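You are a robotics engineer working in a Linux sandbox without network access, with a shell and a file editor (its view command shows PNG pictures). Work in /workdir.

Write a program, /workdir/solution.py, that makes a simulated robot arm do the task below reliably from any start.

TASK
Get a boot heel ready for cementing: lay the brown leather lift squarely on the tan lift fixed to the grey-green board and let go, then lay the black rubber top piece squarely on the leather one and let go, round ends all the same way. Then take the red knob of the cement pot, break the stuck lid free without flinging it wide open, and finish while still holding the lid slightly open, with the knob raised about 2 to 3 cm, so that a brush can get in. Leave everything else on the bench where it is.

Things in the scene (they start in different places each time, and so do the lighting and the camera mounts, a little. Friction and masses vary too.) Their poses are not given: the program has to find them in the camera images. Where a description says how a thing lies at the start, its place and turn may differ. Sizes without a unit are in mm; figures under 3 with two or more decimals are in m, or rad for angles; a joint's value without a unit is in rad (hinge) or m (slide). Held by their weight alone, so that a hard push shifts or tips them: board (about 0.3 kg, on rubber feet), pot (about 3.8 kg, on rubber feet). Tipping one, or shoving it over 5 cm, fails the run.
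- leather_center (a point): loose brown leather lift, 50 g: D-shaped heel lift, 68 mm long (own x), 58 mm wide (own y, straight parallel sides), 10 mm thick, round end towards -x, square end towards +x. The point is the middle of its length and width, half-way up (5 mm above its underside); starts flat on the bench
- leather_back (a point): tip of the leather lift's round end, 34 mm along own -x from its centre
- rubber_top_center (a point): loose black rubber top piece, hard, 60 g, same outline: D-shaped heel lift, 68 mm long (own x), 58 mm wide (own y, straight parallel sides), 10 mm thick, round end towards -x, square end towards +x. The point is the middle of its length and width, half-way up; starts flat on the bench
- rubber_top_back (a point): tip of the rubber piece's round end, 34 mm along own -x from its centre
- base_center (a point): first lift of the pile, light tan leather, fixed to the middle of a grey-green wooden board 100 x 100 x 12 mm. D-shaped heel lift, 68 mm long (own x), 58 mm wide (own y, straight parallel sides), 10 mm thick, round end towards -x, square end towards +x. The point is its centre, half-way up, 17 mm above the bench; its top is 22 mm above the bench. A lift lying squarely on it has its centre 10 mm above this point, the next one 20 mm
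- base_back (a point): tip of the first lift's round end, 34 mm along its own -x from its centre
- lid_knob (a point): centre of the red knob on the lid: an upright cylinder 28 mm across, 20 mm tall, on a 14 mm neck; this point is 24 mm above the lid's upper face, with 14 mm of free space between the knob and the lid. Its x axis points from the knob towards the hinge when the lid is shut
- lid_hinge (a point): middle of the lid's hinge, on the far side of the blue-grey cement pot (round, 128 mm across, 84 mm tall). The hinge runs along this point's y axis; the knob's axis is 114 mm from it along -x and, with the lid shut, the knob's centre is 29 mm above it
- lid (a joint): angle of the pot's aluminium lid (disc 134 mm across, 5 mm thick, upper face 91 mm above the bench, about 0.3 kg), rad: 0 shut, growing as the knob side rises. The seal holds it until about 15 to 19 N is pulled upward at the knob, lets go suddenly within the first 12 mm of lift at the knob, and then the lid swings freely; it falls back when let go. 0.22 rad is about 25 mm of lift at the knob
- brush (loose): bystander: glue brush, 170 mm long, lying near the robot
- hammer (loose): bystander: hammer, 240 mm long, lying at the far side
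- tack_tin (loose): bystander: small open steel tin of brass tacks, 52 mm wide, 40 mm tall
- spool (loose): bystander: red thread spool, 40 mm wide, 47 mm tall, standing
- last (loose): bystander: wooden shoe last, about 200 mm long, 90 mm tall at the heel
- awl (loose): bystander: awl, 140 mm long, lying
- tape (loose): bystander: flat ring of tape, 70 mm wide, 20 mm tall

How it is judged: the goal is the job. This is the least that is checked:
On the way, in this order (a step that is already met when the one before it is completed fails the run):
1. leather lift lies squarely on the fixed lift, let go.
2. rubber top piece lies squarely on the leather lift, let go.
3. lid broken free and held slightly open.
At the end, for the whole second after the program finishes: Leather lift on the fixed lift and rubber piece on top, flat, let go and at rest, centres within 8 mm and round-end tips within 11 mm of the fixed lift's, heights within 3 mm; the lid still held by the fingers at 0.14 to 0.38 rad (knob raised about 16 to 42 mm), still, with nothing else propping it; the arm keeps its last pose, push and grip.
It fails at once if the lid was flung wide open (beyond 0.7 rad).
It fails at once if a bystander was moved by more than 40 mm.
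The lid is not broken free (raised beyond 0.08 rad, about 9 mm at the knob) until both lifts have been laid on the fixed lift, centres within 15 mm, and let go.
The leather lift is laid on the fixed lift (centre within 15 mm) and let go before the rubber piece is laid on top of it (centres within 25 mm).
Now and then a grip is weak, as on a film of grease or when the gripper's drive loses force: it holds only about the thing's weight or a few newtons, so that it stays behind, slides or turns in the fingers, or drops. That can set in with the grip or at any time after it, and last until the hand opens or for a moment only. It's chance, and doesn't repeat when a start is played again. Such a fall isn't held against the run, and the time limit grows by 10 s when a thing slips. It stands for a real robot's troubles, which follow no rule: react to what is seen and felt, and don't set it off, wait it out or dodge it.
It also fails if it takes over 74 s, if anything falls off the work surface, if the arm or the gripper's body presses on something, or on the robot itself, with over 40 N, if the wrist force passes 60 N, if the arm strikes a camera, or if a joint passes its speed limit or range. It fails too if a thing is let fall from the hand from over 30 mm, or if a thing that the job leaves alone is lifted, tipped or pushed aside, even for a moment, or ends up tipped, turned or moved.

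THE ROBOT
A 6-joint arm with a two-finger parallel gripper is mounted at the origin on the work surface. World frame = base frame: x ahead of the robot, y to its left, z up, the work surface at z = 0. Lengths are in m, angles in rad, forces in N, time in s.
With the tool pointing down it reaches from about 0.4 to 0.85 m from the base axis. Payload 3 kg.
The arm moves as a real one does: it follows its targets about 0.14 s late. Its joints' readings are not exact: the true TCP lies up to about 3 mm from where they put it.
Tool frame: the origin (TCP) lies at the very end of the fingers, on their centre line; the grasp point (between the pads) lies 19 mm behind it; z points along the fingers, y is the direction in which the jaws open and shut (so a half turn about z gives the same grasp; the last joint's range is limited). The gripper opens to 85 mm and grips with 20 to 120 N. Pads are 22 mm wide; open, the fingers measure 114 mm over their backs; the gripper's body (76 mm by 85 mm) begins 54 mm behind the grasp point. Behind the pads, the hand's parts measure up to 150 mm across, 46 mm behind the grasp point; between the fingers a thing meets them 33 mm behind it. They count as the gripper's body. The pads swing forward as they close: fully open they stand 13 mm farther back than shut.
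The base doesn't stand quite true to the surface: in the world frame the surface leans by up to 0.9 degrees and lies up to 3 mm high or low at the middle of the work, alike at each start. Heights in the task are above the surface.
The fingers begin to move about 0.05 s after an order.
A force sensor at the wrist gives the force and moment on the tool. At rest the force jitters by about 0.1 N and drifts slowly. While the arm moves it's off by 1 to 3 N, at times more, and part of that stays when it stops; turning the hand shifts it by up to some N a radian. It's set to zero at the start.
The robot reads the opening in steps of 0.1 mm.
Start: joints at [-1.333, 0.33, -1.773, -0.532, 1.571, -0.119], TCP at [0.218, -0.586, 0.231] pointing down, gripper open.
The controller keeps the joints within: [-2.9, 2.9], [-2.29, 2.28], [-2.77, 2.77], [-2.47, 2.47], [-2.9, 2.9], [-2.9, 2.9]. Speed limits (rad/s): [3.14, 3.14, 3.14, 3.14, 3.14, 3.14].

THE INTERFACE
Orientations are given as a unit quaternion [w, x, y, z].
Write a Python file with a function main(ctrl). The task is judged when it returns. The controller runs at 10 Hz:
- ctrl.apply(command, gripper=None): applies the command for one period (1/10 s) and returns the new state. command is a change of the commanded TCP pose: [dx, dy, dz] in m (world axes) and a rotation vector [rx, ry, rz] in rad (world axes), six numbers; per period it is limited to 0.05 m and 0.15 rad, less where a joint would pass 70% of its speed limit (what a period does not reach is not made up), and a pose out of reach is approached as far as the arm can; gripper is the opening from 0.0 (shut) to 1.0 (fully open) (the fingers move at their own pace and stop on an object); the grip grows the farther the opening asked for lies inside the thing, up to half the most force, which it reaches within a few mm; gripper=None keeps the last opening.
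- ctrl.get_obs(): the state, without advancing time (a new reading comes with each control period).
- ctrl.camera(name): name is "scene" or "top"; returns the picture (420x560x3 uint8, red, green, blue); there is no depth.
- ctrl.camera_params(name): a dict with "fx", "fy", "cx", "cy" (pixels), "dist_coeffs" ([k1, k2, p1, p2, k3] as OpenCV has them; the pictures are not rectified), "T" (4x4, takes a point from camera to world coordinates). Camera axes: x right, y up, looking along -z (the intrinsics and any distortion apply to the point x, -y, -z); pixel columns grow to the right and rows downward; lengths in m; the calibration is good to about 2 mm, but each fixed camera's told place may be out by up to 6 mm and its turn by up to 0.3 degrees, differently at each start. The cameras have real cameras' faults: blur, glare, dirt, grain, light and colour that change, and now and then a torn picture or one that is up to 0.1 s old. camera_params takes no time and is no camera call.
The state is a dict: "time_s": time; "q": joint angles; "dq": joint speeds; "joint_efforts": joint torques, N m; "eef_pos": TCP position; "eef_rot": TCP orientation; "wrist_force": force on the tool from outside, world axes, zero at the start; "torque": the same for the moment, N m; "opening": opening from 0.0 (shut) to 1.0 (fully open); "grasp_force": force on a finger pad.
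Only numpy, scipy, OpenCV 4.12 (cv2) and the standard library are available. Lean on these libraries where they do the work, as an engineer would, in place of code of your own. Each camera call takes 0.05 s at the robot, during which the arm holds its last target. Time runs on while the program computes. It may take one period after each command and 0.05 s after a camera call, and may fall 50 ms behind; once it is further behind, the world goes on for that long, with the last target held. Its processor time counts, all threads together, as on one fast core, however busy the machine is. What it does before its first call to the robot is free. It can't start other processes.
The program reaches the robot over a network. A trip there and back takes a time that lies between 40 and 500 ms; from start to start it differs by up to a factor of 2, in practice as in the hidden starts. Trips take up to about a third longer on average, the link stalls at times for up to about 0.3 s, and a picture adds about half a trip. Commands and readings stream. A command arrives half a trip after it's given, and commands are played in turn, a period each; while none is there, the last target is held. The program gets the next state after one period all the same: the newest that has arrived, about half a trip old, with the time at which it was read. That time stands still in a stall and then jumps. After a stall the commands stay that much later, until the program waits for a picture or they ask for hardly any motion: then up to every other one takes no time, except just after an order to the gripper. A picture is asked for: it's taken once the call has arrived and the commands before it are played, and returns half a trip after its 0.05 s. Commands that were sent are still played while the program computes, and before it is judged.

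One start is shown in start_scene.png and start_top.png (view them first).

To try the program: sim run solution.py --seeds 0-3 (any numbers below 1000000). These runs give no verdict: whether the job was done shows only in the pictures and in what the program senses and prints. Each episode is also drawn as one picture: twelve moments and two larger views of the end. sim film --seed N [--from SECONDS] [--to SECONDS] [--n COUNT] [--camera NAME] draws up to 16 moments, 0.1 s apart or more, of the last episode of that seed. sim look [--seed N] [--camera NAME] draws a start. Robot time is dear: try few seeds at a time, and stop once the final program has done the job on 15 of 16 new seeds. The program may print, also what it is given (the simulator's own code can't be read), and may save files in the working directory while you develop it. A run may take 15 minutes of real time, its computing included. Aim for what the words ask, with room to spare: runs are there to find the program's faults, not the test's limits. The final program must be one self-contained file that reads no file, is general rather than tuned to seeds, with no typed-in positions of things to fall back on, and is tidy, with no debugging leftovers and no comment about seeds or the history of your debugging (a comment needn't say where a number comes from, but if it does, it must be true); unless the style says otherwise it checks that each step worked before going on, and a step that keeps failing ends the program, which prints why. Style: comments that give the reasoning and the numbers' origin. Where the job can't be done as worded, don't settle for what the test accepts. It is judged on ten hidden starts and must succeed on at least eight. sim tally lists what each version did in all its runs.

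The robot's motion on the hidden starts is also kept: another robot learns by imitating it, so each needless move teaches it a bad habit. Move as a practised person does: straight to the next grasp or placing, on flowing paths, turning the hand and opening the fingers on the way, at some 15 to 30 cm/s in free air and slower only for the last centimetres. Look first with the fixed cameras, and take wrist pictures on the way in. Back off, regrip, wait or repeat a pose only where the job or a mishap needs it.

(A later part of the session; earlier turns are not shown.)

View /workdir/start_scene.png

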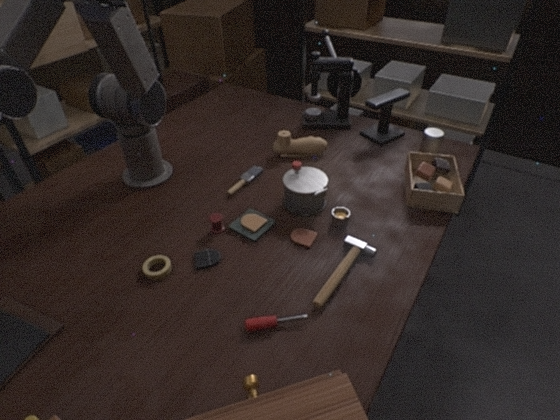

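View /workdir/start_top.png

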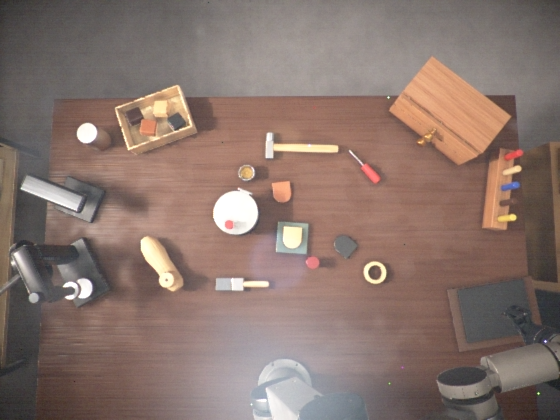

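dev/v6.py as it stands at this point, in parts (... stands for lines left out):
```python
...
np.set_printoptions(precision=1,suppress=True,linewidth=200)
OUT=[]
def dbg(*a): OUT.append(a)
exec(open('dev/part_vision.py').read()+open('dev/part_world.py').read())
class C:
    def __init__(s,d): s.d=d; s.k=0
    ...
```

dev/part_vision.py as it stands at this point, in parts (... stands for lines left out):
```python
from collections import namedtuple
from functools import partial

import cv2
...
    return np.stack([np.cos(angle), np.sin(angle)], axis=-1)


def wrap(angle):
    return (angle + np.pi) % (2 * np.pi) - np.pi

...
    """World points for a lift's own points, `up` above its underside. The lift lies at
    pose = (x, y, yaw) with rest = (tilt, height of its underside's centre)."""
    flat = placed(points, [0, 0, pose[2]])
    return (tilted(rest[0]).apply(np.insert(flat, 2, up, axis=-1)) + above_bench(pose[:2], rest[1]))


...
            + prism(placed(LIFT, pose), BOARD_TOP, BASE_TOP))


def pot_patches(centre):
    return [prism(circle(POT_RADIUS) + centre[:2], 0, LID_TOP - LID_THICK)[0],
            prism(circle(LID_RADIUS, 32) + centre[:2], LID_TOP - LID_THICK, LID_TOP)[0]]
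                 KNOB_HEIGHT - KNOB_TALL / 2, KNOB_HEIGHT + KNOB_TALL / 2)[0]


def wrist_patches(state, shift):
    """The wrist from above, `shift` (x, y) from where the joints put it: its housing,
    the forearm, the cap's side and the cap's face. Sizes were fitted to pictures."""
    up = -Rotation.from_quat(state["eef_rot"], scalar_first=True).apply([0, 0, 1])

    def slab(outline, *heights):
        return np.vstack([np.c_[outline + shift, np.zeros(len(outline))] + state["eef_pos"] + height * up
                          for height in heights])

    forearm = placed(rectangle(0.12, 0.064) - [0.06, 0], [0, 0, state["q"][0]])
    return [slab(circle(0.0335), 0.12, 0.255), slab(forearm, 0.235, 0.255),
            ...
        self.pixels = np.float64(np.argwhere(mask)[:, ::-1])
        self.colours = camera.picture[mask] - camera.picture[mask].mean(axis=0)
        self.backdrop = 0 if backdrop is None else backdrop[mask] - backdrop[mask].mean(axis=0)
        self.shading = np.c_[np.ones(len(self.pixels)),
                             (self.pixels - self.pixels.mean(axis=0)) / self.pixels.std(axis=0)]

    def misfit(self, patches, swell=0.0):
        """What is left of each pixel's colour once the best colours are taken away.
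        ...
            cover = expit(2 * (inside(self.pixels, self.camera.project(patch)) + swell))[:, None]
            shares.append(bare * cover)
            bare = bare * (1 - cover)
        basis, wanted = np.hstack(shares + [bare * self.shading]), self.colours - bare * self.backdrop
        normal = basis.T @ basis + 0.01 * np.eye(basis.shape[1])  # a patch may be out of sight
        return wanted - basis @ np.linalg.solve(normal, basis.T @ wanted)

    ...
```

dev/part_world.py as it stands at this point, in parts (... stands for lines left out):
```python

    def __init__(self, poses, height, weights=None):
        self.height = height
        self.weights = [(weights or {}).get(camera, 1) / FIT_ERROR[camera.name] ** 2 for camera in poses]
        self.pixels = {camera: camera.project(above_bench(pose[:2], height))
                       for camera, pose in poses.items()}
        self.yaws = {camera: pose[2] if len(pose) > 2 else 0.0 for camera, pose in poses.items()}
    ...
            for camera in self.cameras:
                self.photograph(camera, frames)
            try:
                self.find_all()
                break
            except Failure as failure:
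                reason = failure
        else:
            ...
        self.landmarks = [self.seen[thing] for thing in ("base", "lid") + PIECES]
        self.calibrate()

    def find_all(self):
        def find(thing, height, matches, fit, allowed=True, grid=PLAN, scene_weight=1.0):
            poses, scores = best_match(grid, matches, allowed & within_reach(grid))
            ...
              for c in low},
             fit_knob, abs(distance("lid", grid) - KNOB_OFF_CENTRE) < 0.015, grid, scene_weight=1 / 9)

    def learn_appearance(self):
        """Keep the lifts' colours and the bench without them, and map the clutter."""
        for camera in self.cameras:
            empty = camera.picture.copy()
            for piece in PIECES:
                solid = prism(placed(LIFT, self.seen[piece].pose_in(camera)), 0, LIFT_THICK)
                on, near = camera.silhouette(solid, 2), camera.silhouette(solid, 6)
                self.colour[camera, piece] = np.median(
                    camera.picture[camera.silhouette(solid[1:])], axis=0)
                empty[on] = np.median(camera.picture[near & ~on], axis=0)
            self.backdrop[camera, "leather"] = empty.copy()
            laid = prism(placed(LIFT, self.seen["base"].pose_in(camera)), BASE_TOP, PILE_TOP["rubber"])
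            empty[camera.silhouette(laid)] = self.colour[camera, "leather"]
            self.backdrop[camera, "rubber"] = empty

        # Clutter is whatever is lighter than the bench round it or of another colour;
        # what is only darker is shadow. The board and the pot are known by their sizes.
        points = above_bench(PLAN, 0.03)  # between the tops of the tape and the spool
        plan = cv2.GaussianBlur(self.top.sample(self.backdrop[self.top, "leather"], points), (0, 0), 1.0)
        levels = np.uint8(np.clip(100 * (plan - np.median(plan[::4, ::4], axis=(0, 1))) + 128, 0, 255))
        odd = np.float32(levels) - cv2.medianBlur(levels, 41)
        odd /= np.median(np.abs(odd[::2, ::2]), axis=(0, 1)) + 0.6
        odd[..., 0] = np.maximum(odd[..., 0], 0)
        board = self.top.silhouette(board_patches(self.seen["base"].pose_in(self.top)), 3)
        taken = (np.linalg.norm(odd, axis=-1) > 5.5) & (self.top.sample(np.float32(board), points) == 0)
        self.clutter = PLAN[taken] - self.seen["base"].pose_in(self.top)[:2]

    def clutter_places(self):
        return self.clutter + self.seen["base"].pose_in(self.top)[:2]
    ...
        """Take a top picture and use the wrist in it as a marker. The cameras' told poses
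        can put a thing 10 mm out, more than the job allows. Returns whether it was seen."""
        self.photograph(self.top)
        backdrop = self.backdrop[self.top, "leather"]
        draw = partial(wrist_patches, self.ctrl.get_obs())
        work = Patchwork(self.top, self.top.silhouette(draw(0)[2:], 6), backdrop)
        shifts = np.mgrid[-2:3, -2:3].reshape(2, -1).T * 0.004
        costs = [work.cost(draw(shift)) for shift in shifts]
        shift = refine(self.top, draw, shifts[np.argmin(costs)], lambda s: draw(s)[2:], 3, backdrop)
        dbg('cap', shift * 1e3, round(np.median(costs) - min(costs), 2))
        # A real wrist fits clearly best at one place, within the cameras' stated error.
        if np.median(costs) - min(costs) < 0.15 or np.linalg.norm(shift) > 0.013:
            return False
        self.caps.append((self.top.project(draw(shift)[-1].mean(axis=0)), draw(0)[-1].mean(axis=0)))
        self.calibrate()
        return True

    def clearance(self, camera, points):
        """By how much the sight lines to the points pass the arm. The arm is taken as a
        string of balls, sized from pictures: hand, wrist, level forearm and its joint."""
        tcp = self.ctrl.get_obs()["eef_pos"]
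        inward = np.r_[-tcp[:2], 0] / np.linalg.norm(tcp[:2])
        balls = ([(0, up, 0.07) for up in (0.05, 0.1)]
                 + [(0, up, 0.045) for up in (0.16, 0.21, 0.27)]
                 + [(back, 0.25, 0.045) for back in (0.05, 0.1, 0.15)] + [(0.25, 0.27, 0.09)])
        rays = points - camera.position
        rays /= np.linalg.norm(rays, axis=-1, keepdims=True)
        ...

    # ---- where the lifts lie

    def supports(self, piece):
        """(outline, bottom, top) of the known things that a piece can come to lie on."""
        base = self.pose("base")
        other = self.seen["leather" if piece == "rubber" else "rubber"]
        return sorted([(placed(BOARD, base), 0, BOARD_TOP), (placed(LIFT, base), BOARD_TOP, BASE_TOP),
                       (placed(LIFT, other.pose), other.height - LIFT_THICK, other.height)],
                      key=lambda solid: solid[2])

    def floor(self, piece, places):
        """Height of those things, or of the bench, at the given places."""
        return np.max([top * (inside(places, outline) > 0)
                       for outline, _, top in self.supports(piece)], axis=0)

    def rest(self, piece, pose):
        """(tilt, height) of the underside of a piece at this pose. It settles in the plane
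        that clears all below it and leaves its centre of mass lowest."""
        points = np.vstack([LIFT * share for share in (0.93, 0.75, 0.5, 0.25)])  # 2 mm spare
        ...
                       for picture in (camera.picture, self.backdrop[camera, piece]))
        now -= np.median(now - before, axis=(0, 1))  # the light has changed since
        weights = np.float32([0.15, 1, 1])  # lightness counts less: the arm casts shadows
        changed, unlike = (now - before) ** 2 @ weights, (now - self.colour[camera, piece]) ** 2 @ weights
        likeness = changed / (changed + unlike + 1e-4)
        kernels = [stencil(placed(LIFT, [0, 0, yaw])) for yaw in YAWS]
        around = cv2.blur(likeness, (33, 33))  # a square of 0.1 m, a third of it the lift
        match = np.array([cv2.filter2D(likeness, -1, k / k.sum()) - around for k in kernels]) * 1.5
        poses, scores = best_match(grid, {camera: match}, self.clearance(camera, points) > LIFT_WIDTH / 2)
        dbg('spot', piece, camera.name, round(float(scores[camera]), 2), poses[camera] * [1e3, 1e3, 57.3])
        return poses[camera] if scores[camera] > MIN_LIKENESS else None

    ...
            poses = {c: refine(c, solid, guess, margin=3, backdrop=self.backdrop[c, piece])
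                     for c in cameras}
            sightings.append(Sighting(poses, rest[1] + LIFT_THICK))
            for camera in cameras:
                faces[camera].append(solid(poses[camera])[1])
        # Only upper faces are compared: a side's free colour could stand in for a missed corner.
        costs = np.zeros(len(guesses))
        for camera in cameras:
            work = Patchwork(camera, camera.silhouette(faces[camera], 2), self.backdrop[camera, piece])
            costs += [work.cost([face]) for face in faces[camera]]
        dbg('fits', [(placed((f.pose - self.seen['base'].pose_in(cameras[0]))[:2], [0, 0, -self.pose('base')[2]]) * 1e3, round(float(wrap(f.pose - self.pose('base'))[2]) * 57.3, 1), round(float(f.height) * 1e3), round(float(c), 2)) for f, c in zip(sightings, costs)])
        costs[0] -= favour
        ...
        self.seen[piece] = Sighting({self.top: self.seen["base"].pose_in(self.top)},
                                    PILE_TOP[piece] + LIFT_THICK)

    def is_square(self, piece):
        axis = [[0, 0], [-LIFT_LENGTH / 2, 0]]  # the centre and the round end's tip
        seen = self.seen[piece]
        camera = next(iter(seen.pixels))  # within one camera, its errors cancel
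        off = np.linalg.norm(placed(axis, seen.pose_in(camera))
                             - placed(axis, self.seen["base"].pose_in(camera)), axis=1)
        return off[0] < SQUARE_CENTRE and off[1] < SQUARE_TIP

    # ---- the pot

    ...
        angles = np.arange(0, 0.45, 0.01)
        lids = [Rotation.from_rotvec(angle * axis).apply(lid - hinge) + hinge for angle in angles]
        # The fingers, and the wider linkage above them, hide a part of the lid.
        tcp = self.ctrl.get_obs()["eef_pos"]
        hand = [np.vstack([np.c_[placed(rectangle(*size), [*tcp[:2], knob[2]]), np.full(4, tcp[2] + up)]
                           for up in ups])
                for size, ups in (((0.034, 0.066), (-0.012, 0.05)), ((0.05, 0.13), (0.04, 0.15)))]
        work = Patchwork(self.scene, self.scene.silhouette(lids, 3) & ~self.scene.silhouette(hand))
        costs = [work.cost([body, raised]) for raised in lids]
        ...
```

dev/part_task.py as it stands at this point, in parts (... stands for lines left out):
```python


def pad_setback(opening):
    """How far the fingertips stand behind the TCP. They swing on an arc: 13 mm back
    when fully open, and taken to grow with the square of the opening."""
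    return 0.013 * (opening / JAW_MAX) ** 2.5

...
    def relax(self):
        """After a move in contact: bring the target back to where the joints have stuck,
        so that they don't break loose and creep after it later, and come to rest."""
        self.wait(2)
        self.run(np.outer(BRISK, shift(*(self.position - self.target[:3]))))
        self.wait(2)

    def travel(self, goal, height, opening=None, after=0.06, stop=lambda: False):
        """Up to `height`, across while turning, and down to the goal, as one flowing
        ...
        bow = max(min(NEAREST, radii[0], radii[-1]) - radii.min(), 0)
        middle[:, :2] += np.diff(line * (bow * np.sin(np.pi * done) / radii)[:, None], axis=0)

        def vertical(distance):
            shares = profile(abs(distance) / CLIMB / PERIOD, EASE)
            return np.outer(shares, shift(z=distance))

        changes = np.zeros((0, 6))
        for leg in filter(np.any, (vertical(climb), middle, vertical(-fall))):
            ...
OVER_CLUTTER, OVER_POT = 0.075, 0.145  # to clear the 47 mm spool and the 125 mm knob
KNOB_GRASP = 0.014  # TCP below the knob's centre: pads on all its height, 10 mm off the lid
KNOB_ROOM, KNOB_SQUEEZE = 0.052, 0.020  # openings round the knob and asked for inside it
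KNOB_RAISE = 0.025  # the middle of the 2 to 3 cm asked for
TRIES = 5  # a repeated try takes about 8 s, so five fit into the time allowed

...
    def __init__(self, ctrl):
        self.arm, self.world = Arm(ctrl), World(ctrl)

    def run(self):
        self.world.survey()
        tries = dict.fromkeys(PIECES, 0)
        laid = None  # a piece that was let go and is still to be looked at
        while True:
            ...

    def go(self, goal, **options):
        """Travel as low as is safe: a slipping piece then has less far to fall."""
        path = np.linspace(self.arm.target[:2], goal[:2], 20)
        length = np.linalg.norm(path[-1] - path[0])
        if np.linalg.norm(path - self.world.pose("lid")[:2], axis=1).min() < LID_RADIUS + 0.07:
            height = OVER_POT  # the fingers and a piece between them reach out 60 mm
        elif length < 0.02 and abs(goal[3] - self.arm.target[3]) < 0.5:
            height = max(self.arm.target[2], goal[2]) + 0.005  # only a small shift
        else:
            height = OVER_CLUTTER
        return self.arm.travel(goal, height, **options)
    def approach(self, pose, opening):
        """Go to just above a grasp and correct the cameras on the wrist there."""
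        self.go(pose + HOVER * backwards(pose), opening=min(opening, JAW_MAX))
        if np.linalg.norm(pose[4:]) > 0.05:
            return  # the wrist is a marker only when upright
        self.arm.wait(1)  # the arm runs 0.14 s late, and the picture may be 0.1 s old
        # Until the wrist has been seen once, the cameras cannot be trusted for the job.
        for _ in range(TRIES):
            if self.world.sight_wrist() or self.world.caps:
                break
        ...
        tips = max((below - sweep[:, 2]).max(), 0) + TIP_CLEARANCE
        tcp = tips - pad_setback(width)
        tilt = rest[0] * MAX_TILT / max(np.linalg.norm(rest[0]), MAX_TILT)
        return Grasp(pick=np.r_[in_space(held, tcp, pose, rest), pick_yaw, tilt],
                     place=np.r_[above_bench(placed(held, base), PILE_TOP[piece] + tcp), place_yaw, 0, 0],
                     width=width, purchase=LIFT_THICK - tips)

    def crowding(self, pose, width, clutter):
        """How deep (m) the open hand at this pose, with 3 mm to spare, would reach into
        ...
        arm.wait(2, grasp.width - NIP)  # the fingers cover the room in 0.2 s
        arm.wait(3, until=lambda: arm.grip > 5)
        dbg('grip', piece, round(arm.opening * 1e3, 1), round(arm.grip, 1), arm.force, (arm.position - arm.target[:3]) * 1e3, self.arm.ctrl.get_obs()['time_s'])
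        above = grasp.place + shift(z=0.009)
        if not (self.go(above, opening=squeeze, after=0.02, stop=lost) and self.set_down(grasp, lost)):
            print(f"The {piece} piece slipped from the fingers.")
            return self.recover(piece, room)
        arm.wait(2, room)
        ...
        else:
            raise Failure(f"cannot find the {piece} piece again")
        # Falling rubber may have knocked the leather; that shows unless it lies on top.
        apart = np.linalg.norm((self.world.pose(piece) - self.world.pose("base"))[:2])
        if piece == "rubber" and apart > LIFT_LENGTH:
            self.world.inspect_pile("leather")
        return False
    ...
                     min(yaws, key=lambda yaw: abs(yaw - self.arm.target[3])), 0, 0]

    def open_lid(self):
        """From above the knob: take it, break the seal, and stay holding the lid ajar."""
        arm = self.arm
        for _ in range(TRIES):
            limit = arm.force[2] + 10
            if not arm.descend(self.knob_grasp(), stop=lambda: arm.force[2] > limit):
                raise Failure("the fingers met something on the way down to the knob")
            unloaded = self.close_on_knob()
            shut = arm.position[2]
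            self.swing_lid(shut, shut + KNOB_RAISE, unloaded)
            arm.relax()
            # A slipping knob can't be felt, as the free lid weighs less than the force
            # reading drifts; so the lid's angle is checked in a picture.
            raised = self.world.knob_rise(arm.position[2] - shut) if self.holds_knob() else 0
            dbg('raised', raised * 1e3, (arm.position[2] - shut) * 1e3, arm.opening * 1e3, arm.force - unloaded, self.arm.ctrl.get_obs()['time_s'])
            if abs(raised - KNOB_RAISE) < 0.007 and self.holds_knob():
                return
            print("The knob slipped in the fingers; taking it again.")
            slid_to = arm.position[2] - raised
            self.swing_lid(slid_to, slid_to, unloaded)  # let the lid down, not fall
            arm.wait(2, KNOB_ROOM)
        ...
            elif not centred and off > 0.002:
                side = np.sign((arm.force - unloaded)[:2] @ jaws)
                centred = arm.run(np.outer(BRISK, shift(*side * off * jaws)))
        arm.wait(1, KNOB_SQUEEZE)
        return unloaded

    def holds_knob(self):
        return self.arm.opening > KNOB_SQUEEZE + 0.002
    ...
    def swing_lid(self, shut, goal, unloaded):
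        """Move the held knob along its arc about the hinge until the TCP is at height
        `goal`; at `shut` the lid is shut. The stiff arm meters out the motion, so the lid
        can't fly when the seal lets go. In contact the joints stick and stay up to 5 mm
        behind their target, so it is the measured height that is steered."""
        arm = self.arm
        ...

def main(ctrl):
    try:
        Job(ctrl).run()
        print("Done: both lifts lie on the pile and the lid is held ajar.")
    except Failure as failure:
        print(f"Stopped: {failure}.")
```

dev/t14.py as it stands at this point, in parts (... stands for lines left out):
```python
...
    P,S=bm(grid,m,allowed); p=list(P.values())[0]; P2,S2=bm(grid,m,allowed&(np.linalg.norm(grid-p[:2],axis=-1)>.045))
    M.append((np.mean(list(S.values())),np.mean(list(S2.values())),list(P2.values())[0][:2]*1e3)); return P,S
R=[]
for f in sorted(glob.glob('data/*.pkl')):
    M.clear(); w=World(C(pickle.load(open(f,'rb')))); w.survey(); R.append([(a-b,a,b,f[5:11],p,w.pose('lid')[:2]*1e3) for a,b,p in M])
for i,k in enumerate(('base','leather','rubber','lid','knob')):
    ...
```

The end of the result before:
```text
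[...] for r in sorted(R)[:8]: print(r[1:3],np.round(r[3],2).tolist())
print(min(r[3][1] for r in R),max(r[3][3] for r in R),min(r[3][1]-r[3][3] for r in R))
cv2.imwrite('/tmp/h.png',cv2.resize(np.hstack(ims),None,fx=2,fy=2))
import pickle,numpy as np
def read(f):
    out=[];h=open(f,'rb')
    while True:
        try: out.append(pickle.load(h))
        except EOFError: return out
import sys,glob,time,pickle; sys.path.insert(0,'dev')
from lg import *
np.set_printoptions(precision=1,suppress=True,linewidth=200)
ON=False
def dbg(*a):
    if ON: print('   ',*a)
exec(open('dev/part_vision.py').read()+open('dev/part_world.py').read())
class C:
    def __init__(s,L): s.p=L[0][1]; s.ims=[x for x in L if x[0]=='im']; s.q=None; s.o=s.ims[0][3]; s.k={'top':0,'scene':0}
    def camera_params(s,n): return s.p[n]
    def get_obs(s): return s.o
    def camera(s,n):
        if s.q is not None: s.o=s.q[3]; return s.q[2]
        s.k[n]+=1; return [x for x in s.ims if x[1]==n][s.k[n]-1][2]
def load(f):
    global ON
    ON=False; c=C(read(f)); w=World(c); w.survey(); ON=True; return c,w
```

```bash
cd /workdir && cp -r dev /tmp/dev_bak && python3 - <<'EOF'
import re
def sub(path, pairs):
    s=open(path).read()
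    for a,b in pairs:
        assert s.count(a)==1,(path,s.count(a),a)
        s=s.replace(a,b)
    open(path,'w').write(s)

sub('dev/part_vision.py',[
('from collections import namedtuple\n','''"""Pile two heel lifts on the fixed one, then break the cement pot's lid free and hold it ajar.

Everything is found in a first look with the two fixed cameras. Their told poses are too
rough for the job, so on the way in to each grasp the top camera sights the arm's own wrist,
and both cameras are corrected on it. The same picture checks the piece laid before. A piece
that has slipped or lies askew is found and laid again; a knob that has slipped is taken again.
Lengths are in m, angles in rad, forces in N.
"""
from collections import namedtuple
'''),
("    return (tilted(rest[0]).apply(np.insert(flat, 2, up, axis=-1)) + above_bench(pose[:2], rest[1]))",
 "    return tilted(rest[0]).apply(np.insert(flat, 2, up, axis=-1)) + above_bench(pose[:2], rest[1])"),
('''def pot_patches(centre):''','''def lift_patches(pose):
    return prism(placed(LIFT, pose), 0, LIFT_THICK)


def pot_patches(centre):'''),
('''def wrist_patches(state, shift):
    """The wrist from above, `shift` (x, y) from where the joints put it: its housing,
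    the forearm, the cap's side and the cap's face. Sizes were fitted to pictures."""
    up = -Rotation.from_quat(state["eef_rot"], scalar_first=True).apply([0, 0, 1])

    def slab(outline, *heights):
        return np.vstack([np.c_[outline + shift, np.zeros(len(outline))] + state["eef_pos"] + height * up
                          for height in heights])
''','''def tool_up(state):
    """The direction from the fingers to the wrist."""
    return -Rotation.from_quat(state["eef_rot"], scalar_first=True).apply([0, 0, 1])


def wrist_patches(state, offset):
    """The wrist from above, `offset` (x, y) from where the joints put it: its housing,
    the forearm, the cap's side and the cap's face. Sizes were fitted to pictures."""
    up = tool_up(state)

    def slab(outline, *heights):
        level = np.insert(outline + offset, 2, 0, axis=1) + state["eef_pos"]
        return np.vstack([level + height * up for height in heights])
'''),
('''        self.shading = np.c_[np.ones(len(self.pixels)),
                             (self.pixels - self.pixels.mean(axis=0)) / self.pixels.std(axis=0)]
''','''        ramps = (self.pixels - self.pixels.mean(axis=0)) / self.pixels.std(axis=0)
        self.shading = np.c_[np.ones(len(ramps)), ramps]
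'''),
('''        basis, wanted = np.hstack(shares + [bare * self.shading]), self.colours - bare * self.backdrop
''','''        basis = np.hstack(shares + [bare * self.shading])
        wanted = self.colours - bare * self.backdrop
'''),
])

s=open('dev/part_world.py').read()
a=s.index('    def find_all(self):'); b=s.index('    def learn_appearance(self):')
s=s[:a]+'''    def find(self, thing, height, matches, fit, allowed=True, grid=PLAN, scene_weight=1.0):
        """Note a thing where its outline matches best, fitted exactly in each camera."""
        poses, scores = best_match(grid, matches, allowed & within_reach(grid))
        dbg(thing, np.array(list(scores.values())) * 100)
        if np.mean(list(scores.values())) < MIN_MATCH:
            raise Failure(f"cannot find the {thing} in the pictures")
        # Glare or gloom can hide half an outline from one camera; the other then leads.
        weights = {c: max(score, 0.05) ** 4 for c, score in scores.items()}
        weights[self.scene] *= scene_weight
        self.seen[thing] = Sighting({c: fit(c, pose) for c, pose in poses.items()}, height, weights)

    def find_base(self, edges):
        """The board and its lift together; the square repeats every 6 of the yaws."""
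        matches = {c: (np.tile(outline_match(edges[c][0], c, "board", BOARD, YAWS[:6]), (4, 1, 1))
                       + outline_match(c.edges(BASE_TOP)[0], c, "base", LIFT, YAWS)) / 2
                   for c in self.cameras}
        self.find("base", BASE_TOP, matches, lambda c, pose: refine(c, board_patches, pose))

    def find_piece(self, piece, edges):
        def doubt(camera):
            """A lift is plain inside, which the tape ring and the tin are not. The rubber
            is also grey, whereas a shadow keeps the redness of the bench."""
            odd = edges[camera][1].mean(axis=2) / 2
            if piece == "rubber":
                red = camera.sample(camera.picture, above_bench(PLAN, LIFT_THICK))[..., 1]
                odd += 0.15 * np.clip(1 + (red - np.median(red)) / 0.1, 0, 1)
            core = stencil(circle(0.02))
            return cv2.filter2D(odd, -1, core / core.sum())

        def fit(camera, pose):
            return refine(camera, lift_patches, pose)

        def explained(poses):
            """How much better the pictures are explained with a lift there than without."""
            gain = 0
            for camera, pose in poses.items():
                patches = lift_patches(fit(camera, pose))
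                work = Patchwork(camera, camera.silhouette(patches, 3))
                gain += work.cost([]) - work.cost(patches)
            return gain

        matches = {c: outline_match(edges[c][0], c, piece, LIFT, YAWS) - doubt(c) for c in edges}
        allowed = within_reach(PLAN) & (distance(PLAN, self.pose("base")) > BOARD_SIDE / 2)
        # With glare on a piece, some shadow's outline can match nearly as well. The slower
        # exact fit then decides between the best two places.
        best, scores = best_match(PLAN, matches, allowed)
        elsewhere = allowed & (distance(PLAN, best[self.top]) > LIFT_REACH)
        rival, rival_scores = best_match(PLAN, matches, elsewhere)
        lead = np.mean([scores[c] - rival_scores[c] for c in self.cameras])
        if lead < 0.15 and explained(rival) > explained(best):
            allowed = elsewhere
        self.find(piece, LIFT_THICK, matches, fit, allowed)

    def find_pot(self):
        def pot(camera, centre):  # from above, its side is no more than a shadow by the lid
            return pot_patches(centre)[-1:] if camera is self.top else pot_patches(centre)

        matches = {c: outline_match(c.edges(LID_TOP)[0], c, "lid", circle(LID_RADIUS))
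                   for c in self.cameras}
        self.find("lid", LID_TOP, matches, lambda c, pose: refine(c, partial(pot, c), pose[:2]))

        # From the side the knob's lower edge is dark and lost, so it looks 4 mm higher than
        # it is, and its place was found about 3 times less sure than that of other things.
        def fit_knob(camera, pose):
            def knob(centre):
                return [knob_patch(centre) + [0, 0, 0.004 if camera is self.scene else 0]]

            below = pot(camera, self.seen["lid"].pose_in(camera))
            return refine(camera, lambda p: below + knob(p), pose[:2], region=knob, margin=3)

        grid = window(self.pose("lid"), 2 * LID_RADIUS)
        ring = abs(distance(grid, self.pose("lid")) - KNOB_OFF_CENTRE) < 0.015
        matches = {c: outline_match(c.edges(KNOB_HEIGHT + 0.004, grid)[0], c, "knob",
                                    circle(KNOB_RADIUS)) for c in self.cameras}
        self.find("knob", KNOB_HEIGHT, matches, fit_knob, ring, grid, scene_weight=1 / 9)

'''+s[b:]
open('dev/part_world.py','w').write(s)

sub('dev/part_vision.py',[('def wrap(angle):','''def distance(places, place):
    """Level distance from each of the places to one place or pose."""
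    return np.linalg.norm(places[..., :2] - place[:2], axis=-1)


def wrap(angle):''')])

sub('dev/part_world.py',[
('''            try:
                self.find_all()
''','''            edges = {camera: camera.edges(LIFT_THICK) for camera in self.cameras}
            try:
                self.find_base(edges)
                for piece in PIECES:
                    self.find_piece(piece, edges)
                self.find_pot()
'''),
('''        self.weights = [(weights or {}).get(camera, 1) / FIT_ERROR[camera.name] ** 2 for camera in poses]
''','''        self.weights = [(weights[camera] if weights else 1) / FIT_ERROR[camera.name] ** 2
                        for camera in poses]
'''),
('''                solid = prism(placed(LIFT, self.seen[piece].pose_in(camera)), 0, LIFT_THICK)
''','''                solid = lift_patches(self.seen[piece].pose_in(camera))
'''),
('''            laid = prism(placed(LIFT, self.seen["base"].pose_in(camera)), BASE_TOP, PILE_TOP["rubber"])
            empty[camera.silhouette(laid)] = self.colour[camera, "leather"]
''','''            outline = placed(LIFT, self.seen["base"].pose_in(camera))
            laid = prism(outline, BASE_TOP, PILE_TOP["rubber"])
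            empty[camera.silhouette(laid)] = self.colour[camera, "leather"]
'''),
('''        plan = cv2.GaussianBlur(self.top.sample(self.backdrop[self.top, "leather"], points), (0, 0), 1.0)
        levels = np.uint8(np.clip(100 * (plan - np.median(plan[::4, ::4], axis=(0, 1))) + 128, 0, 255))
''','''        plan = self.top.sample(self.backdrop[self.top, "leather"], points)
        plan = cv2.GaussianBlur(plan - np.median(plan[::4, ::4], axis=(0, 1)), (0, 0), 1.0)
        levels = np.uint8(np.clip(100 * plan + 128, 0, 255))  # the wide median needs bytes
'''),
('''        board = self.top.silhouette(board_patches(self.seen["base"].pose_in(self.top)), 3)
        taken = (np.linalg.norm(odd, axis=-1) > 5.5) & (self.top.sample(np.float32(board), points) == 0)
        self.clutter = PLAN[taken] - self.seen["base"].pose_in(self.top)[:2]
''','''        base = self.seen["base"].pose_in(self.top)
        board = self.top.sample(np.float32(self.top.silhouette(board_patches(base), 3)), points)
        self.clutter = PLAN[(np.linalg.norm(odd, axis=-1) > 5.5) & (board == 0)] - base[:2]
'''),
('''        backdrop = self.backdrop[self.top, "leather"]
        draw = partial(wrist_patches, self.ctrl.get_obs())
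        work = Patchwork(self.top, self.top.silhouette(draw(0)[2:], 6), backdrop)
        shifts = np.mgrid[-2:3, -2:3].reshape(2, -1).T * 0.004
        costs = [work.cost(draw(shift)) for shift in shifts]
        shift = refine(self.top, draw, shifts[np.argmin(costs)], lambda s: draw(s)[2:], 3, backdrop)
        dbg('cap', shift * 1e3, round(np.median(costs) - min(costs), 2))
''','''        state = self.ctrl.get_obs()
        if np.linalg.norm(tool_up(state)[:2]) > 0.05:
            return False  # the model of the wrist holds only when it is upright
        backdrop, draw = self.backdrop[self.top, "leather"], partial(wrist_patches, state)
        work = Patchwork(self.top, self.top.silhouette(draw(0)[2:], 6), backdrop)
        trials = np.mgrid[-2:3, -2:3].reshape(2, -1).T * 0.004
        costs = [work.cost(draw(trial)) for trial in trials]
        error = refine(self.top, draw, trials[np.argmin(costs)], lambda e: draw(e)[2:], 3, backdrop)
        dbg('cap', error * 1e3, round(np.median(costs) - min(costs), 2))
'''),
('np.linalg.norm(shift) > 0.013','np.linalg.norm(error) > 0.013'),
('''        self.caps.append((self.top.project(draw(shift)[-1].mean(axis=0)), draw(0)[-1].mean(axis=0)))
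''','''        cap_seen, cap_told = (draw(offset)[-1].mean(axis=0) for offset in (error, 0))
        self.caps.append((self.top.project(cap_seen), cap_told))
'''),
('''    def supports(self, piece):
        """(outline, bottom, top) of the known things that a piece can come to lie on."""
        base = self.pose("base")
        other = self.seen["leather" if piece == "rubber" else "rubber"]
        return sorted([(placed(BOARD, base), 0, BOARD_TOP), (placed(LIFT, base), BOARD_TOP, BASE_TOP),
                       (placed(LIFT, other.pose), other.height - LIFT_THICK, other.height)],
                      key=lambda solid: solid[2])

    def floor(self, piece, places):
        """Height of those things, or of the bench, at the given places."""
        return np.max([top * (inside(places, outline) > 0)
                       for outline, _, top in self.supports(piece)], axis=0)
''','''    def floor(self, piece, places):
        """Height, at the given places, of the known things that a piece can lie on."""
        base, other = self.pose("base"), self.seen["leather" if piece == "rubber" else "rubber"]
        faces = [(placed(BOARD, base), BOARD_TOP), (placed(LIFT, base), BASE_TOP),
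                 (placed(LIFT, other.pose), other.height)]
        return np.max([top * (inside(places, outline) > 0) for outline, top in faces], axis=0)
'''),
('''        changed, unlike = (now - before) ** 2 @ weights, (now - self.colour[camera, piece]) ** 2 @ weights
''','''        changed = (now - before) ** 2 @ weights
        unlike = (now - self.colour[camera, piece]) ** 2 @ weights
'''),
('''        poses, scores = best_match(grid, {camera: match}, self.clearance(camera, points) > LIFT_WIDTH / 2)
''','''        in_view = self.clearance(camera, points) > LIFT_WIDTH / 2
        poses, scores = best_match(grid, {camera: match}, in_view)
'''),
('''        for camera in cameras:
            work = Patchwork(camera, camera.silhouette(faces[camera], 2), self.backdrop[camera, piece])
            costs += [work.cost([face]) for face in faces[camera]]
''','''        for camera, fitted in faces.items():
            work = Patchwork(camera, camera.silhouette(fitted, 2), self.backdrop[camera, piece])
            costs += [work.cost([face]) for face in fitted]
'''),
('''    def is_square(self, piece):
        axis = [[0, 0], [-LIFT_LENGTH / 2, 0]]  # the centre and the round end's tip
        seen = self.seen[piece]
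        camera = next(iter(seen.pixels))  # within one camera, its errors cancel
        off = np.linalg.norm(placed(axis, seen.pose_in(camera))
                             - placed(axis, self.seen["base"].pose_in(camera)), axis=1)
        return off[0] < SQUARE_CENTRE and off[1] < SQUARE_TIP
''','''    def offsets(self, piece):
        """How far a piece's centre and its round end's tip lie from the fixed lift's."""
        axis = [[0, 0], [-LIFT_LENGTH / 2, 0]]
        seen = self.seen[piece]
        camera = next(iter(seen.pixels))  # within one camera, its errors cancel
        return np.linalg.norm(placed(axis, seen.pose_in(camera))
                              - placed(axis, self.seen["base"].pose_in(camera)), axis=1)

    def is_square(self, piece):
        return np.all(self.offsets(piece) < [SQUARE_CENTRE, SQUARE_TIP])
'''),
('''        tcp = self.ctrl.get_obs()["eef_pos"]
        hand = [np.vstack([np.c_[placed(rectangle(*size), [*tcp[:2], knob[2]]), np.full(4, tcp[2] + up)]
                           for up in ups])
                for size, ups in (((0.034, 0.066), (-0.012, 0.05)), ((0.05, 0.13), (0.04, 0.15)))]
''','''        x, y, z = self.ctrl.get_obs()["eef_pos"]
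        hand = [prism(placed(rectangle(*size), [x, y, knob[2]]), z + low, z + high)[0]
                for size, low, high in (((0.034, 0.066), -0.012, 0.05), ((0.05, 0.13), 0.04, 0.15))]
'''),
])

sub('dev/part_task.py',[
('''    """How far the fingertips stand behind the TCP. They swing on an arc: 13 mm back
    when fully open, and taken to grow with the square of the opening."""''',
'''    """How far the fingertips stand behind the TCP: 13 mm when fully open, as stated.
    They swing on an arc, for which the power is an estimate."""'''),
('''        self.wait(2)
        self.run(np.outer(BRISK, shift(*(self.position - self.target[:3]))))
''','''        self.run(np.outer(BRISK, shift(*(self.position - self.target[:3]))))
'''),
('''        def vertical(distance):
            shares = profile(abs(distance) / CLIMB / PERIOD, EASE)
            return np.outer(shares, shift(z=distance))
''','''        def vertical(rise):
            return np.outer(profile(abs(rise) / CLIMB / PERIOD, EASE), shift(z=rise))
'''),
('''KNOB_RAISE = 0.025''','''FIRM_GRIP = 25  # a sound squeeze reads about 60 N, one with a failing drive read 9 N
KNOB_RAISE = 0.025'''),
('''    def run(self):
        self.world.survey()''','''    def run(self):
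        """Do the job. Returns how far the knob is raised."""
        self.world.survey()'''),
('''        path = np.linspace(self.arm.target[:2], goal[:2], 20)
        length = np.linalg.norm(path[-1] - path[0])
        if np.linalg.norm(path - self.world.pose("lid")[:2], axis=1).min() < LID_RADIUS + 0.07:
            height = OVER_POT  # the fingers and a piece between them reach out 60 mm
        elif length < 0.02 and abs(goal[3] - self.arm.target[3]) < 0.5:
            height = max(self.arm.target[2], goal[2]) + 0.005  # only a small shift
''','''        start = self.arm.target
        if distance(np.linspace(start, goal, 20), self.world.pose("lid")).min() < LID_RADIUS + 0.07:
            height = OVER_POT  # the fingers and a piece between them reach out 60 mm
        elif distance(start, goal) < 0.02 and abs(goal[3] - start[3]) < 0.5:
            height = max(start[2], goal[2]) + 0.005  # only a small shift
'''),
('''        if np.linalg.norm(pose[4:]) > 0.05:
            return  # the wrist is a marker only when upright
''',''),
('''        # Until the wrist has been seen once, the cameras cannot be trusted for the job.
''','''        # The first sighting is worth a few pictures. Without any, a piece may be laid some
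        # mm off, but that shows when it is checked, and the next approach brings a new chance.
'''),
('''        return Grasp(pick=np.r_[in_space(held, tcp, pose, rest), pick_yaw, tilt],
                     place=np.r_[above_bench(placed(held, base), PILE_TOP[piece] + tcp), place_yaw, 0, 0],
                     width=width, purchase=LIFT_THICK - tips)
''','''        pick = in_space(held, tcp, pose, rest)
        place = above_bench(placed(held, base), PILE_TOP[piece] + tcp)
        return Grasp(np.r_[pick, pick_yaw, tilt], np.r_[place, place_yaw, 0, 0],
                     width, purchase=LIFT_THICK - tips)
'''),
('''        above = grasp.place + shift(z=0.009)
        if not (self.go(above, opening=squeeze, after=0.02, stop=lost) and self.set_down(grasp, lost)):
''','''        carried = self.go(grasp.place + shift(z=0.009), opening=squeeze, after=0.02, stop=lost)
        if not (carried and self.set_down(grasp, lost)):
'''),
('''        apart = np.linalg.norm((self.world.pose(piece) - self.world.pose("base"))[:2])
''','''        apart = distance(self.world.pose(piece), self.world.pose("base"))
'''),
('''        """From above the knob: take it, break the seal, and stay holding the lid ajar."""
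        arm = self.arm
        for _ in range(TRIES):
            limit = arm.force[2] + 10
''','''        """From above the knob: take it, break the seal, and stay holding the lid ajar.
        Returns how far the knob is raised."""
        arm = self.arm
        limit = arm.force[2] + 10
        for _ in range(TRIES):
'''),
('''            self.swing_lid(shut, shut + KNOB_RAISE, unloaded)
            arm.relax()
''','''            if arm.grip > FIRM_GRIP:
                self.swing_lid(shut, shut + KNOB_RAISE, unloaded)
                arm.relax()
'''),
('''            if abs(raised - KNOB_RAISE) < 0.007 and self.holds_knob():
                return
            print("The knob slipped in the fingers; taking it again.")
''','''            if abs(raised - KNOB_RAISE) < 0.007 and arm.grip > FIRM_GRIP:
                return raised
            print("The knob slipped or is held weakly; taking it again.")
'''),
('''        arm.wait(1, KNOB_SQUEEZE)
        return unloaded
''','''        arm.wait(6, KNOB_SQUEEZE, until=lambda: arm.grip > FIRM_GRIP)
        return unloaded
'''),
('stay up to 5 mm','stay up to 7 mm'),
('''    try:
        Job(ctrl).run()
        print("Done: both lifts lie on the pile and the lid is held ajar.")
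    except Failure as failure:
        print(f"Stopped: {failure}.")''','''    job = Job(ctrl)
    try:
        raised = job.run()
    except Failure as failure:
        print(f"Stopped: {failure}.")
        return
    for piece in PIECES:
        centre, tip = 1000 * job.world.offsets(piece)
        print(f"The {piece} piece was seen {centre:.1f} mm off at its centre, {tip:.1f} at its tip.")
    print(f"Done at {ctrl.get_obs()['time_s']:.1f} s, holding the knob {1000 * raised:.0f} mm up.")'''),
])
EOF
cat >> dev/logger.py <<'EOF'
def main(ctrl):
    c=_Log(ctrl); _main(c); p=[]
    for _ in range(14): o=c.apply(np.zeros(6)); p.append(np.r_[o['eef_pos']*1e3,o['opening']*85,o['grasp_force']])
    print('after end: drift',np.ptp(p,axis=0),'grip',p[-1][3:], o['wrist_force'])
EOF
awk 'length>100 && !/^ *dbg\(/{print FILENAME":"FNR": "length}' dev/part_*.py
OMP_NUM_THREADS=1 python3 dev/v6.py 'data/*.pkl' | cut -c1-230
```

```text
dev/part_task.py:64: 101
dev/part_task.py:89: 101
dev/part_task.py:439: 101
data/p000.pkl 1.02 [array([71.9, 81.3], dtype=float32), array([77.5, 68.6], dtype=float32), array([37.1, 31. ], dtype=float32), array([82.1, 53.6], dtype=float32), array([92.7, 89.4], dtype=float32)] [([-0.1,  1.3,  0.2]), ([ 1.2,
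data/p001.pkl 1.03 [array([55.1, 87.4], dtype=float32), array([73.9, 74.2], dtype=float32), array([52.8, 57.5], dtype=float32), array([75.8, 40.5], dtype=float32), array([95.3, 84.8], dtype=float32)] [([ 0.2, -0.1,  0.3]), ([-0.3,
data/p002.pkl 1.02 [array([63.5, 82.2], dtype=float32), array([77.8, 46.9], dtype=float32), array([52.7, 58.1], dtype=float32), array([90.4, 77.1], dtype=float32), array([88.9, 86.8], dtype=float32)] [([ 0.7, -0.9,  0.3]), ([ 1.2,
data/p003.pkl 0.99 [array([66.7, 81.9], dtype=float32), array([52.6, 60.2], dtype=float32), array([27.5, 59.7], dtype=float32), array([84.2, 66. ], dtype=float32), array([94.5, 86.3], dtype=float32)] [([ 1. , -0.3, -0.4]), ([ 1. ,
data/p004.pkl 0.96 [array([78., 83.], dtype=float32), array([67.1, 68.4], dtype=float32), array([59.1, 57.9], dtype=float32), array([94.6, 69.6], dtype=float32), array([94.9, 84.1], dtype=float32)] [([ 1.1, -0.1, -0.1]), ([ 1.1, -
data/p005.pkl 0.93 [array([69.2, 78.1], dtype=float32), array([65.9, 43.9], dtype=float32), array([54.8, 42. ], dtype=float32), array([73.3, 56.2], dtype=float32), array([90.6, 84.8], dtype=float32)] [([-0.3,  0.8, -0.7]), ([1.3, 
data/p006.pkl 0.96 [array([66.1, 78.4], dtype=float32), array([47.8, 24.4], dtype=float32), array([42.5, 28.3], dtype=float32), array([85.3, 67.5], dtype=float32), array([93.8, 86.7], dtype=float32)] [([-0.9,  0.6,  0.3]), ([-0.1,
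data/p007.pkl 1.03 [array([72.7, 79.4], dtype=float32), array([60.1, 46.3], dtype=float32), array([48.4, 50.4], dtype=float32), array([90.5, 83.5], dtype=float32), array([95.7, 92.4], dtype=float32)] [([-0.1,  1.1,  0.2]), ([ 0.1,
data/p008.pkl 0.99 [array([70.6, 81.5], dtype=float32), array([64.9, 61.2], dtype=float32), array([57.4, 42.4], dtype=float32), array([92.5, 53.5], dtype=float32), array([95.1, 88.8], dtype=float32)] [([ 1.5, -0.7,  0.8]), ([-1.1,
data/p009.pkl 1.12 [array([48.1, 88.6], dtype=float32), array([34.8, 43.4], dtype=float32), array([22.1, 52.3], dtype=float32), array([54.5, 62.8], dtype=float32), array([61.1, 85. ], dtype=float32)] [([-0.6,  0.7, -0.3]), ([ 1.6,
data/p010.pkl 1.01 [array([69.8, 88.1], dtype=float32), array([77.4, 63.3], dtype=float32), array([48.9, 49.6], dtype=float32), array([88.8, 60.3], dtype=float32), array([96.3, 88.1], dtype=float32)] [([-0.1,  0.3, -0.5]), ([ 0.8,
data/p011.pkl 0.90 [array([48.9, 77.9], dtype=float32), array([69.9, 64.3], dtype=float32), array([56. , 58.1], dtype=float32), array([48.2, 56.7], dtype=float32), array([54.7, 89.4], dtype=float32)] [([ 0.8,  0.4, -0.4]), ([-0.4,
data/p012.pkl 0.95 [array([69.3, 92.9], dtype=float32), array([74.1, 71. ], dtype=float32), array([44.5, 53.7], dtype=float32), array([87.7, 57.3], dtype=float32), array([95.8, 86.2], dtype=float32)] [([-0.8, -0.1, -0.7]), ([ 1.1,
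data/p013.pkl 0.99 [array([80.4, 87. ], dtype=float32), array([62.4, 61.9], dtype=float32), array([41.9, 56.7], dtype=float32), array([76.8, 68.2], dtype=float32), array([92.8, 80.7], dtype=float32)] [([0.1, 0.2, 0.2]), ([-0.3,  0
data/p014.pkl 1.03 [array([75., 78.], dtype=float32), array([74.8, 57.9], dtype=float32), array([46.2, 42.7], dtype=float32), array([81.2, 56.6], dtype=float32), array([88.6, 86.3], dtype=float32)] [([-0.2,  0.1, -0.1]), ([ 0.3, -
data/p015.pkl 0.99 [array([61.8, 67.5], dtype=float32), array([66.8, 62.1], dtype=float32), array([41.2, 49.6], dtype=float32), array([86.6, 46.7], dtype=float32), array([92. , 83.1], dtype=float32)] [([-0.6,  0. , -0.2]), ([-0.2,
data/p016.pkl 1.00 [array([69.2, 86.3], dtype=float32), array([48.6, 72.6], dtype=float32), array([36.4, 55.3], dtype=float32), array([82.8, 49.4], dtype=float32), array([93.4, 81.1], dtype=float32)] [([-0.5, -0.6, -0.6]), ([ 0.5,
data/p017.pkl 1.02 [array([68.8, 73.9], dtype=float32), array([73.2, 65.7], dtype=float32), array([57.6, 52.5], dtype=float32), array([92. , 75.5], dtype=float32), array([94.7, 85.8], dtype=float32)] [([-0.2,  0. , -0.7]), ([ 0.8,
data/p018.pkl 1.10 [array([51.4, 73.4], dtype=float32), array([22. , 66.5], dtype=float32), array([27.2, 50.8], dtype=float32), array([50.7, 48.2], dtype=float32), array([87.3, 89.5], dtype=float32)] [([-0.3, -1.1, -0.9]), ([ 0.9,
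data/p019.pkl 1.03 [array([85.9, 84.8], dtype=float32), array([80.1, 57.7], dtype=float32), array([56.2, 57.3], dtype=float32), array([89.8, 80.5], dtype=float32), array([92.1, 86.8], dtype=float32)] [([0.3, 0.1, 0.1]), ([ 0.1, -1
data/p020.pkl 1.02 [array([69. , 78.3], dtype=float32), array([80.1, 68.8], dtype=float32), array([48.6, 40.5], dtype=float32), array([64.3, 74.3], dtype=float32), array([85.9, 81.6], dtype=float32)] [([ 0.1, -0.3, -0.4]), ([-0.6,
data/p021.pkl 0.99 [array([75.9, 76.7], dtype=float32), array([49.1, 39.5], dtype=float32), array([51.5, 22.2], dtype=float32), array([91.8, 28.8], dtype=float32), array([92.2, 88.5], dtype=float32)] [([ 1.1,  0.1, -0.6]), ([-3.2,
data/p022.pkl 1.00 [array([80.8, 71.8], dtype=float32), array([76.8, 18.3], dtype=float32), array([59.6, 21.2], dtype=float32), array([91.2, 79.7], dtype=float32), array([97.1, 82.1], dtype=float32)] [([-0.3,  0.1, -0.7]), ([1.6, 
data/p023.pkl 1.01 [array([79. , 82.5], dtype=float32), array([69.2, 59.6], dtype=float32), array([57.5, 55. ], dtype=float32), array([79.7, 64.3], dtype=float32), array([69.9, 86.8], dtype=float32)] [([ 0. , -0. ,  0.1]), ([ 0.6,
data/q19155.pkl 1.09 [array([76.8, 78.5], dtype=float32), array([66.6, 73.2], dtype=float32), array([19.6, 53.8], dtype=float32), array([42.5, 56.1], dtype=float32), array([91.8, 86.9], dtype=float32)] [([ 1. ,  0.6, -0.1]), ([0.6
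data/q19332.pkl 1.00 [array([54.2, 76.4], dtype=float32), array([77.8, 68. ], dtype=float32), array([53.1, 51.8], dtype=float32), array([87.2, 49.4], dtype=float32), array([94.7, 80.4], dtype=float32)] [([ 0.5, -0.8,  0.2]), ([ 0.
data/q21104.pkl 0.98 [array([62.2, 84.1], dtype=float32), array([53.5, 12.7], dtype=float32), array([50.3, 24.5], dtype=float32), array([89.2, 81.6], dtype=float32), array([93.4, 81.9], dtype=float32)] [([-0.6,  0.6, -0.2]), ([-0.
data/q21602.pkl 0.97 [array([82.1, 85. ], dtype=float32), array([62.5, 49.6], dtype=float32), array([54.2, 54.3], dtype=float32), array([91.3, 60.9], dtype=float32), array([96. , 88.5], dtype=float32)] [([-0.9, -0.1, -0. ]), ([ 1.
data/q21981.pkl 0.98 [array([71.4, 69. ], dtype=float32), array([66.1, 72.2], dtype=float32), array([28.9, 41.3], dtype=float32), array([45.9, 60. ], dtype=float32), array([94.9, 89.8], dtype=float32)] [([0.7, 0.3, 0. ]), ([-0.4, 
data/q22108.pkl 1.06 [array([92.7, 89.7], dtype=float32), array([80.7, 72.4], dtype=float32), array([64.6, 32.2], dtype=float32), array([86.3, 54.6], dtype=float32), array([93.4, 84.9], dtype=float32)] [([-0.1, -0.6, -0.2]), ([ 0.
data/q23644.pkl 1.01 [array([67.6, 91.4], dtype=float32), array([68.4, 49.5], dtype=float32), array([51. , 40.6], dtype=float32), array([31.1, 79.1], dtype=float32), array([50. , 90.3], dtype=float32)] [([ 0.3,  0.7, -0.5]), ([ 1.
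data/q25067.pkl 1.07 [array([73.9, 89.3], dtype=float32), array([56.1, 45.9], dtype=float32), array([46.9, 53.6], dtype=float32), array([89.3, 52.8], dtype=float32), array([94.8, 84.4], dtype=float32)] [([-0.6,  1.2, -0.8]), ([ 0.
data/q27512.pkl 1.03 [array([86.4, 59.1], dtype=float32), array([77. , 60.4], dtype=float32), array([50.3, 32.5], dtype=float32), array([70.7, 70.3], dtype=float32), array([92. , 82.6], dtype=float32)] [([ 1.1,  0.2, -0.2]), ([ 0.
data/q27906.pkl 0.98 [array([63.7, 90.7], dtype=float32), array([72.2, 72.3], dtype=float32), array([35.3, 39.3], dtype=float32), array([78.5, 54. ], dtype=float32), array([76. , 90.7], dtype=float32)] [([ 0.6, -0.3, -0.4]), ([ 0.
data/q28938.pkl 1.01 [array([93.7, 86.2], dtype=float32), array([52.5, 41. ], dtype=float32), array([58.7, 61.3], dtype=float32), array([74.3, 77.9], dtype=float32), array([95.4, 88.2], dtype=float32)] [([-0.2,  0.2, -0.2]), ([0.3
data/q29015.pkl 1.00 [array([82. , 85.3], dtype=float32), array([75.6, 56.9], dtype=float32), array([58.2, 52.6], dtype=float32), array([91.7, 77.9], dtype=float32), array([96.4, 87.4], dtype=float32)] [([ 1.1, -0.4, -0.4]), ([-0.
data/q29634.pkl 0.96 [array([65.2, 61.6], dtype=float32), array([75.5, 70.6], dtype=float32), array([50. , 45.2], dtype=float32), array([91.2, 49.9], dtype=float32), array([96., 85.], dtype=float32)] [([ 1.2,  0.4, -0.6]), ([ 0.7,
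data/q29776.pkl 0.90 [array([86.7, 78.4], dtype=float32), array([68.5, 60.4], dtype=float32), array([32.7, 61.3], dtype=float32), array([72.7, 79.7], dtype=float32), array([97.6, 91.9], dtype=float32)] [([-0.1,  0.3, -0.4]), ([ 0.
data/q31620.pkl 0.95 [array([80.9, 89.3], dtype=float32), array([77.9, 51.7], dtype=float32), array([68.5, 42.4], dtype=float32), array([92.5, 70.2], dtype=float32), array([92.3, 85.2], dtype=float32)] [([ 0.1, -0.3,  0.4]), ([-1.
data/q32666.pkl 1.01 [array([80.8, 92.8], dtype=float32), array([79.5, 45.9], dtype=float32), array([57.2, 51.2], dtype=float32), array([92.6, 65.8], dtype=float32), array([96.5, 88.3], dtype=float32)] [([-0.1,  0.3, -0.4]), ([ 0.
data/q32835.pkl 1.23 [array([60.5, 88.1], dtype=float32), array([74.2, 57.3], dtype=float32), array([58.1, 56.6], dtype=float32), array([42.3, 76.3], dtype=float32), array([28.7, 86. ], dtype=float32)] [([ 0.5,  0.1, -0.2]), ([0.7
data/q32855.pkl 1.00 [array([54.5, 80.3], dtype=float32), array([79. , 49.8], dtype=float32), array([56.6, 61.2], dtype=float32), array([80.8, 84.3], dtype=float32), array([91.7, 90.8], dtype=float32)] [([ 0.7,  0.6, -0. ]), ([0.5
data/q34473.pkl 0.99 [array([57.3, 72.8], dtype=float32), array([75.5, 45.9], dtype=float32), array([71.7, 28.6], dtype=float32), array([87.9, 75.5], dtype=float32), array([92.5, 88. ], dtype=float32)] [([-0.1,  0.4, -0. ]), ([-0.
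data/q34538.pkl 0.90 [array([70.1, 80.2], dtype=float32), array([60.6, 78.2], dtype=float32), array([40.4, 60.9], dtype=float32), array([82., 40.], dtype=float32), array([95.1, 85. ], dtype=float32)] [([ 0.9,  0.3, -0.2]), ([-1.7,
data/q35783.pkl 0.96 [array([92.1, 79.4], dtype=float32), array([80.4, 50.1], dtype=float32), array([61. , 44.6], dtype=float32), array([91.4, 50.4], dtype=float32), array([97.5, 89.8], dtype=float32)] [([ 0.6, -0.3, -0.4]), ([ 1.
data/q37699.pkl 0.91 [array([94.1, 85.3], dtype=float32), array([77.8, 64.5], dtype=float32), array([30.7, 45.5], dtype=float32), array([56. , 44.8], dtype=float32), array([94.5, 87.8], dtype=float32)] [([ 0.4, -0. , -0.1]), ([1.2
data/q38301.pkl 1.01 [array([59.4, 93.5], dtype=float32), array([77.4, 51.7], dtype=float32), array([35.4, 45.8], dtype=float32), array([92.5, 84.2], dtype=float32), array([96.9, 87.1], dtype=float32)] [([-0.1,  1.2, -0.1]), ([ 0.
data/q40032.pkl 1.02 [array([69.2, 85.2], dtype=float32), array([59.7, 65.1], dtype=float32), array([45.3, 63.9], dtype=float32), array([71.4, 77. ], dtype=float32), array([84.9, 86.1], dtype=float32)] [([-0.1,  0.5,  0.1]), ([-0.
data/q40177.pkl 0.90 [array([69.9, 78.7], dtype=float32), array([51.2, 57.3], dtype=float32), array([30.5, 53.2], dtype=float32), array([65.7, 66.1], dtype=float32), array([90.5, 83.3], dtype=float32)] [([ 0.3,  0.2, -0.4]), ([-0.
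data/q43566.pkl 0.97 [array([74.9, 73.3], dtype=float32), array([57.9, 42.8], dtype=float32), array([33.2, 47. ], dtype=float32), array([87.4, 75.9], dtype=float32), array([95.2, 92. ], dtype=float32)] [([ 0.4,  0.4, -0.2]), ([ 1.
data/q44782.pkl 1.35 [array([75.9, 83.8], dtype=float32), array([59.8, 64.5], dtype=float32), array([38., 18.], dtype=float32), array([90.1, 49.3], dtype=float32), array([93.8, 79.5], dtype=float32)] [([ 0.8, -0.8,  0. ]), ([ 0.2,
data/q45525.pkl 0.95 [array([91.8, 88.9], dtype=float32), array([85.2, 65.7], dtype=float32), array([49.1, 55.2], dtype=float32), array([66.2, 76.1], dtype=float32), array([75.1, 87. ], dtype=float32)] [([1. , 0.1, 0.5]), ([-0.6, 
data/q51261.pkl 0.92 [array([83.6, 80. ], dtype=float32), array([72.6, 63. ], dtype=float32), array([59. , 47.3], dtype=float32), array([86. , 66.9], dtype=float32), array([93.3, 84.6], dtype=float32)] [([ 0.6, -0.1,  0.2]), ([-1.
data/q54482.pkl 1.04 [array([58.4, 64.4], dtype=float32), array([79.3, 70.3], dtype=float32), array([51. , 20.7], dtype=float32), array([63.4, 38.9], dtype=float32), array([56.2, 84.6], dtype=float32)] [([-0.2,  1.3, -0.5]), ([ 1.
data/q54521.pkl 1.01 [array([78.7, 76.7], dtype=float32), array([71.9, 63.7], dtype=float32), array([60.1, 54.7], dtype=float32), array([91.5, 44.1], dtype=float32), array([94.8, 83.6], dtype=float32)] [([ 0.7, -1.6, -0.4]), ([-0.
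data/q54884.pkl 0.91 [array([69.1, 70.4], dtype=float32), array([64.3, 45.6], dtype=float32), array([51., 51.], dtype=float32), array([46.8, 68.5], dtype=float32), array([91. , 86.1], dtype=float32)] [([ 0.2,  0.4, -0.4]), ([-0.2,
data/q56340.pkl 0.96 [array([84. , 84.5], dtype=float32), array([72.8, 59.2], dtype=float32), array([70. , 48.3], dtype=float32), array([96.1, 74.4], dtype=float32), array([97.1, 89.9], dtype=float32)] [([-0.9,  0.6, -0.1]), ([ 0.
data/q56396.pkl 1.00 [array([77.8, 70.5], dtype=float32), array([71.4, 52.5], dtype=float32), array([50.4, 24.1], dtype=float32), array([90.5, 34. ], dtype=float32), array([87. , 77.8], dtype=float32)] [([ 1.6, -2.1,  0. ]), ([-0.
data/q56461.pkl 0.97 [array([83.5, 89.6], dtype=float32), array([84.3, 51.3], dtype=float32), array([68.7, 60.2], dtype=float32), array([77.5, 73.5], dtype=float32), array([94.5, 83.2], dtype=float32)] [([-0.7,  0.9, -0.3]), ([ 0.
data/q59735.pkl 0.99 [array([70.2, 85. ], dtype=float32), array([73.2, 56.2], dtype=float32), array([66.1, 65.2], dtype=float32), array([85.9, 56.9], dtype=float32), array([91.1, 89. ], dtype=float32)] [([ 0.6, -1.7, -0.7]), ([0.2
```

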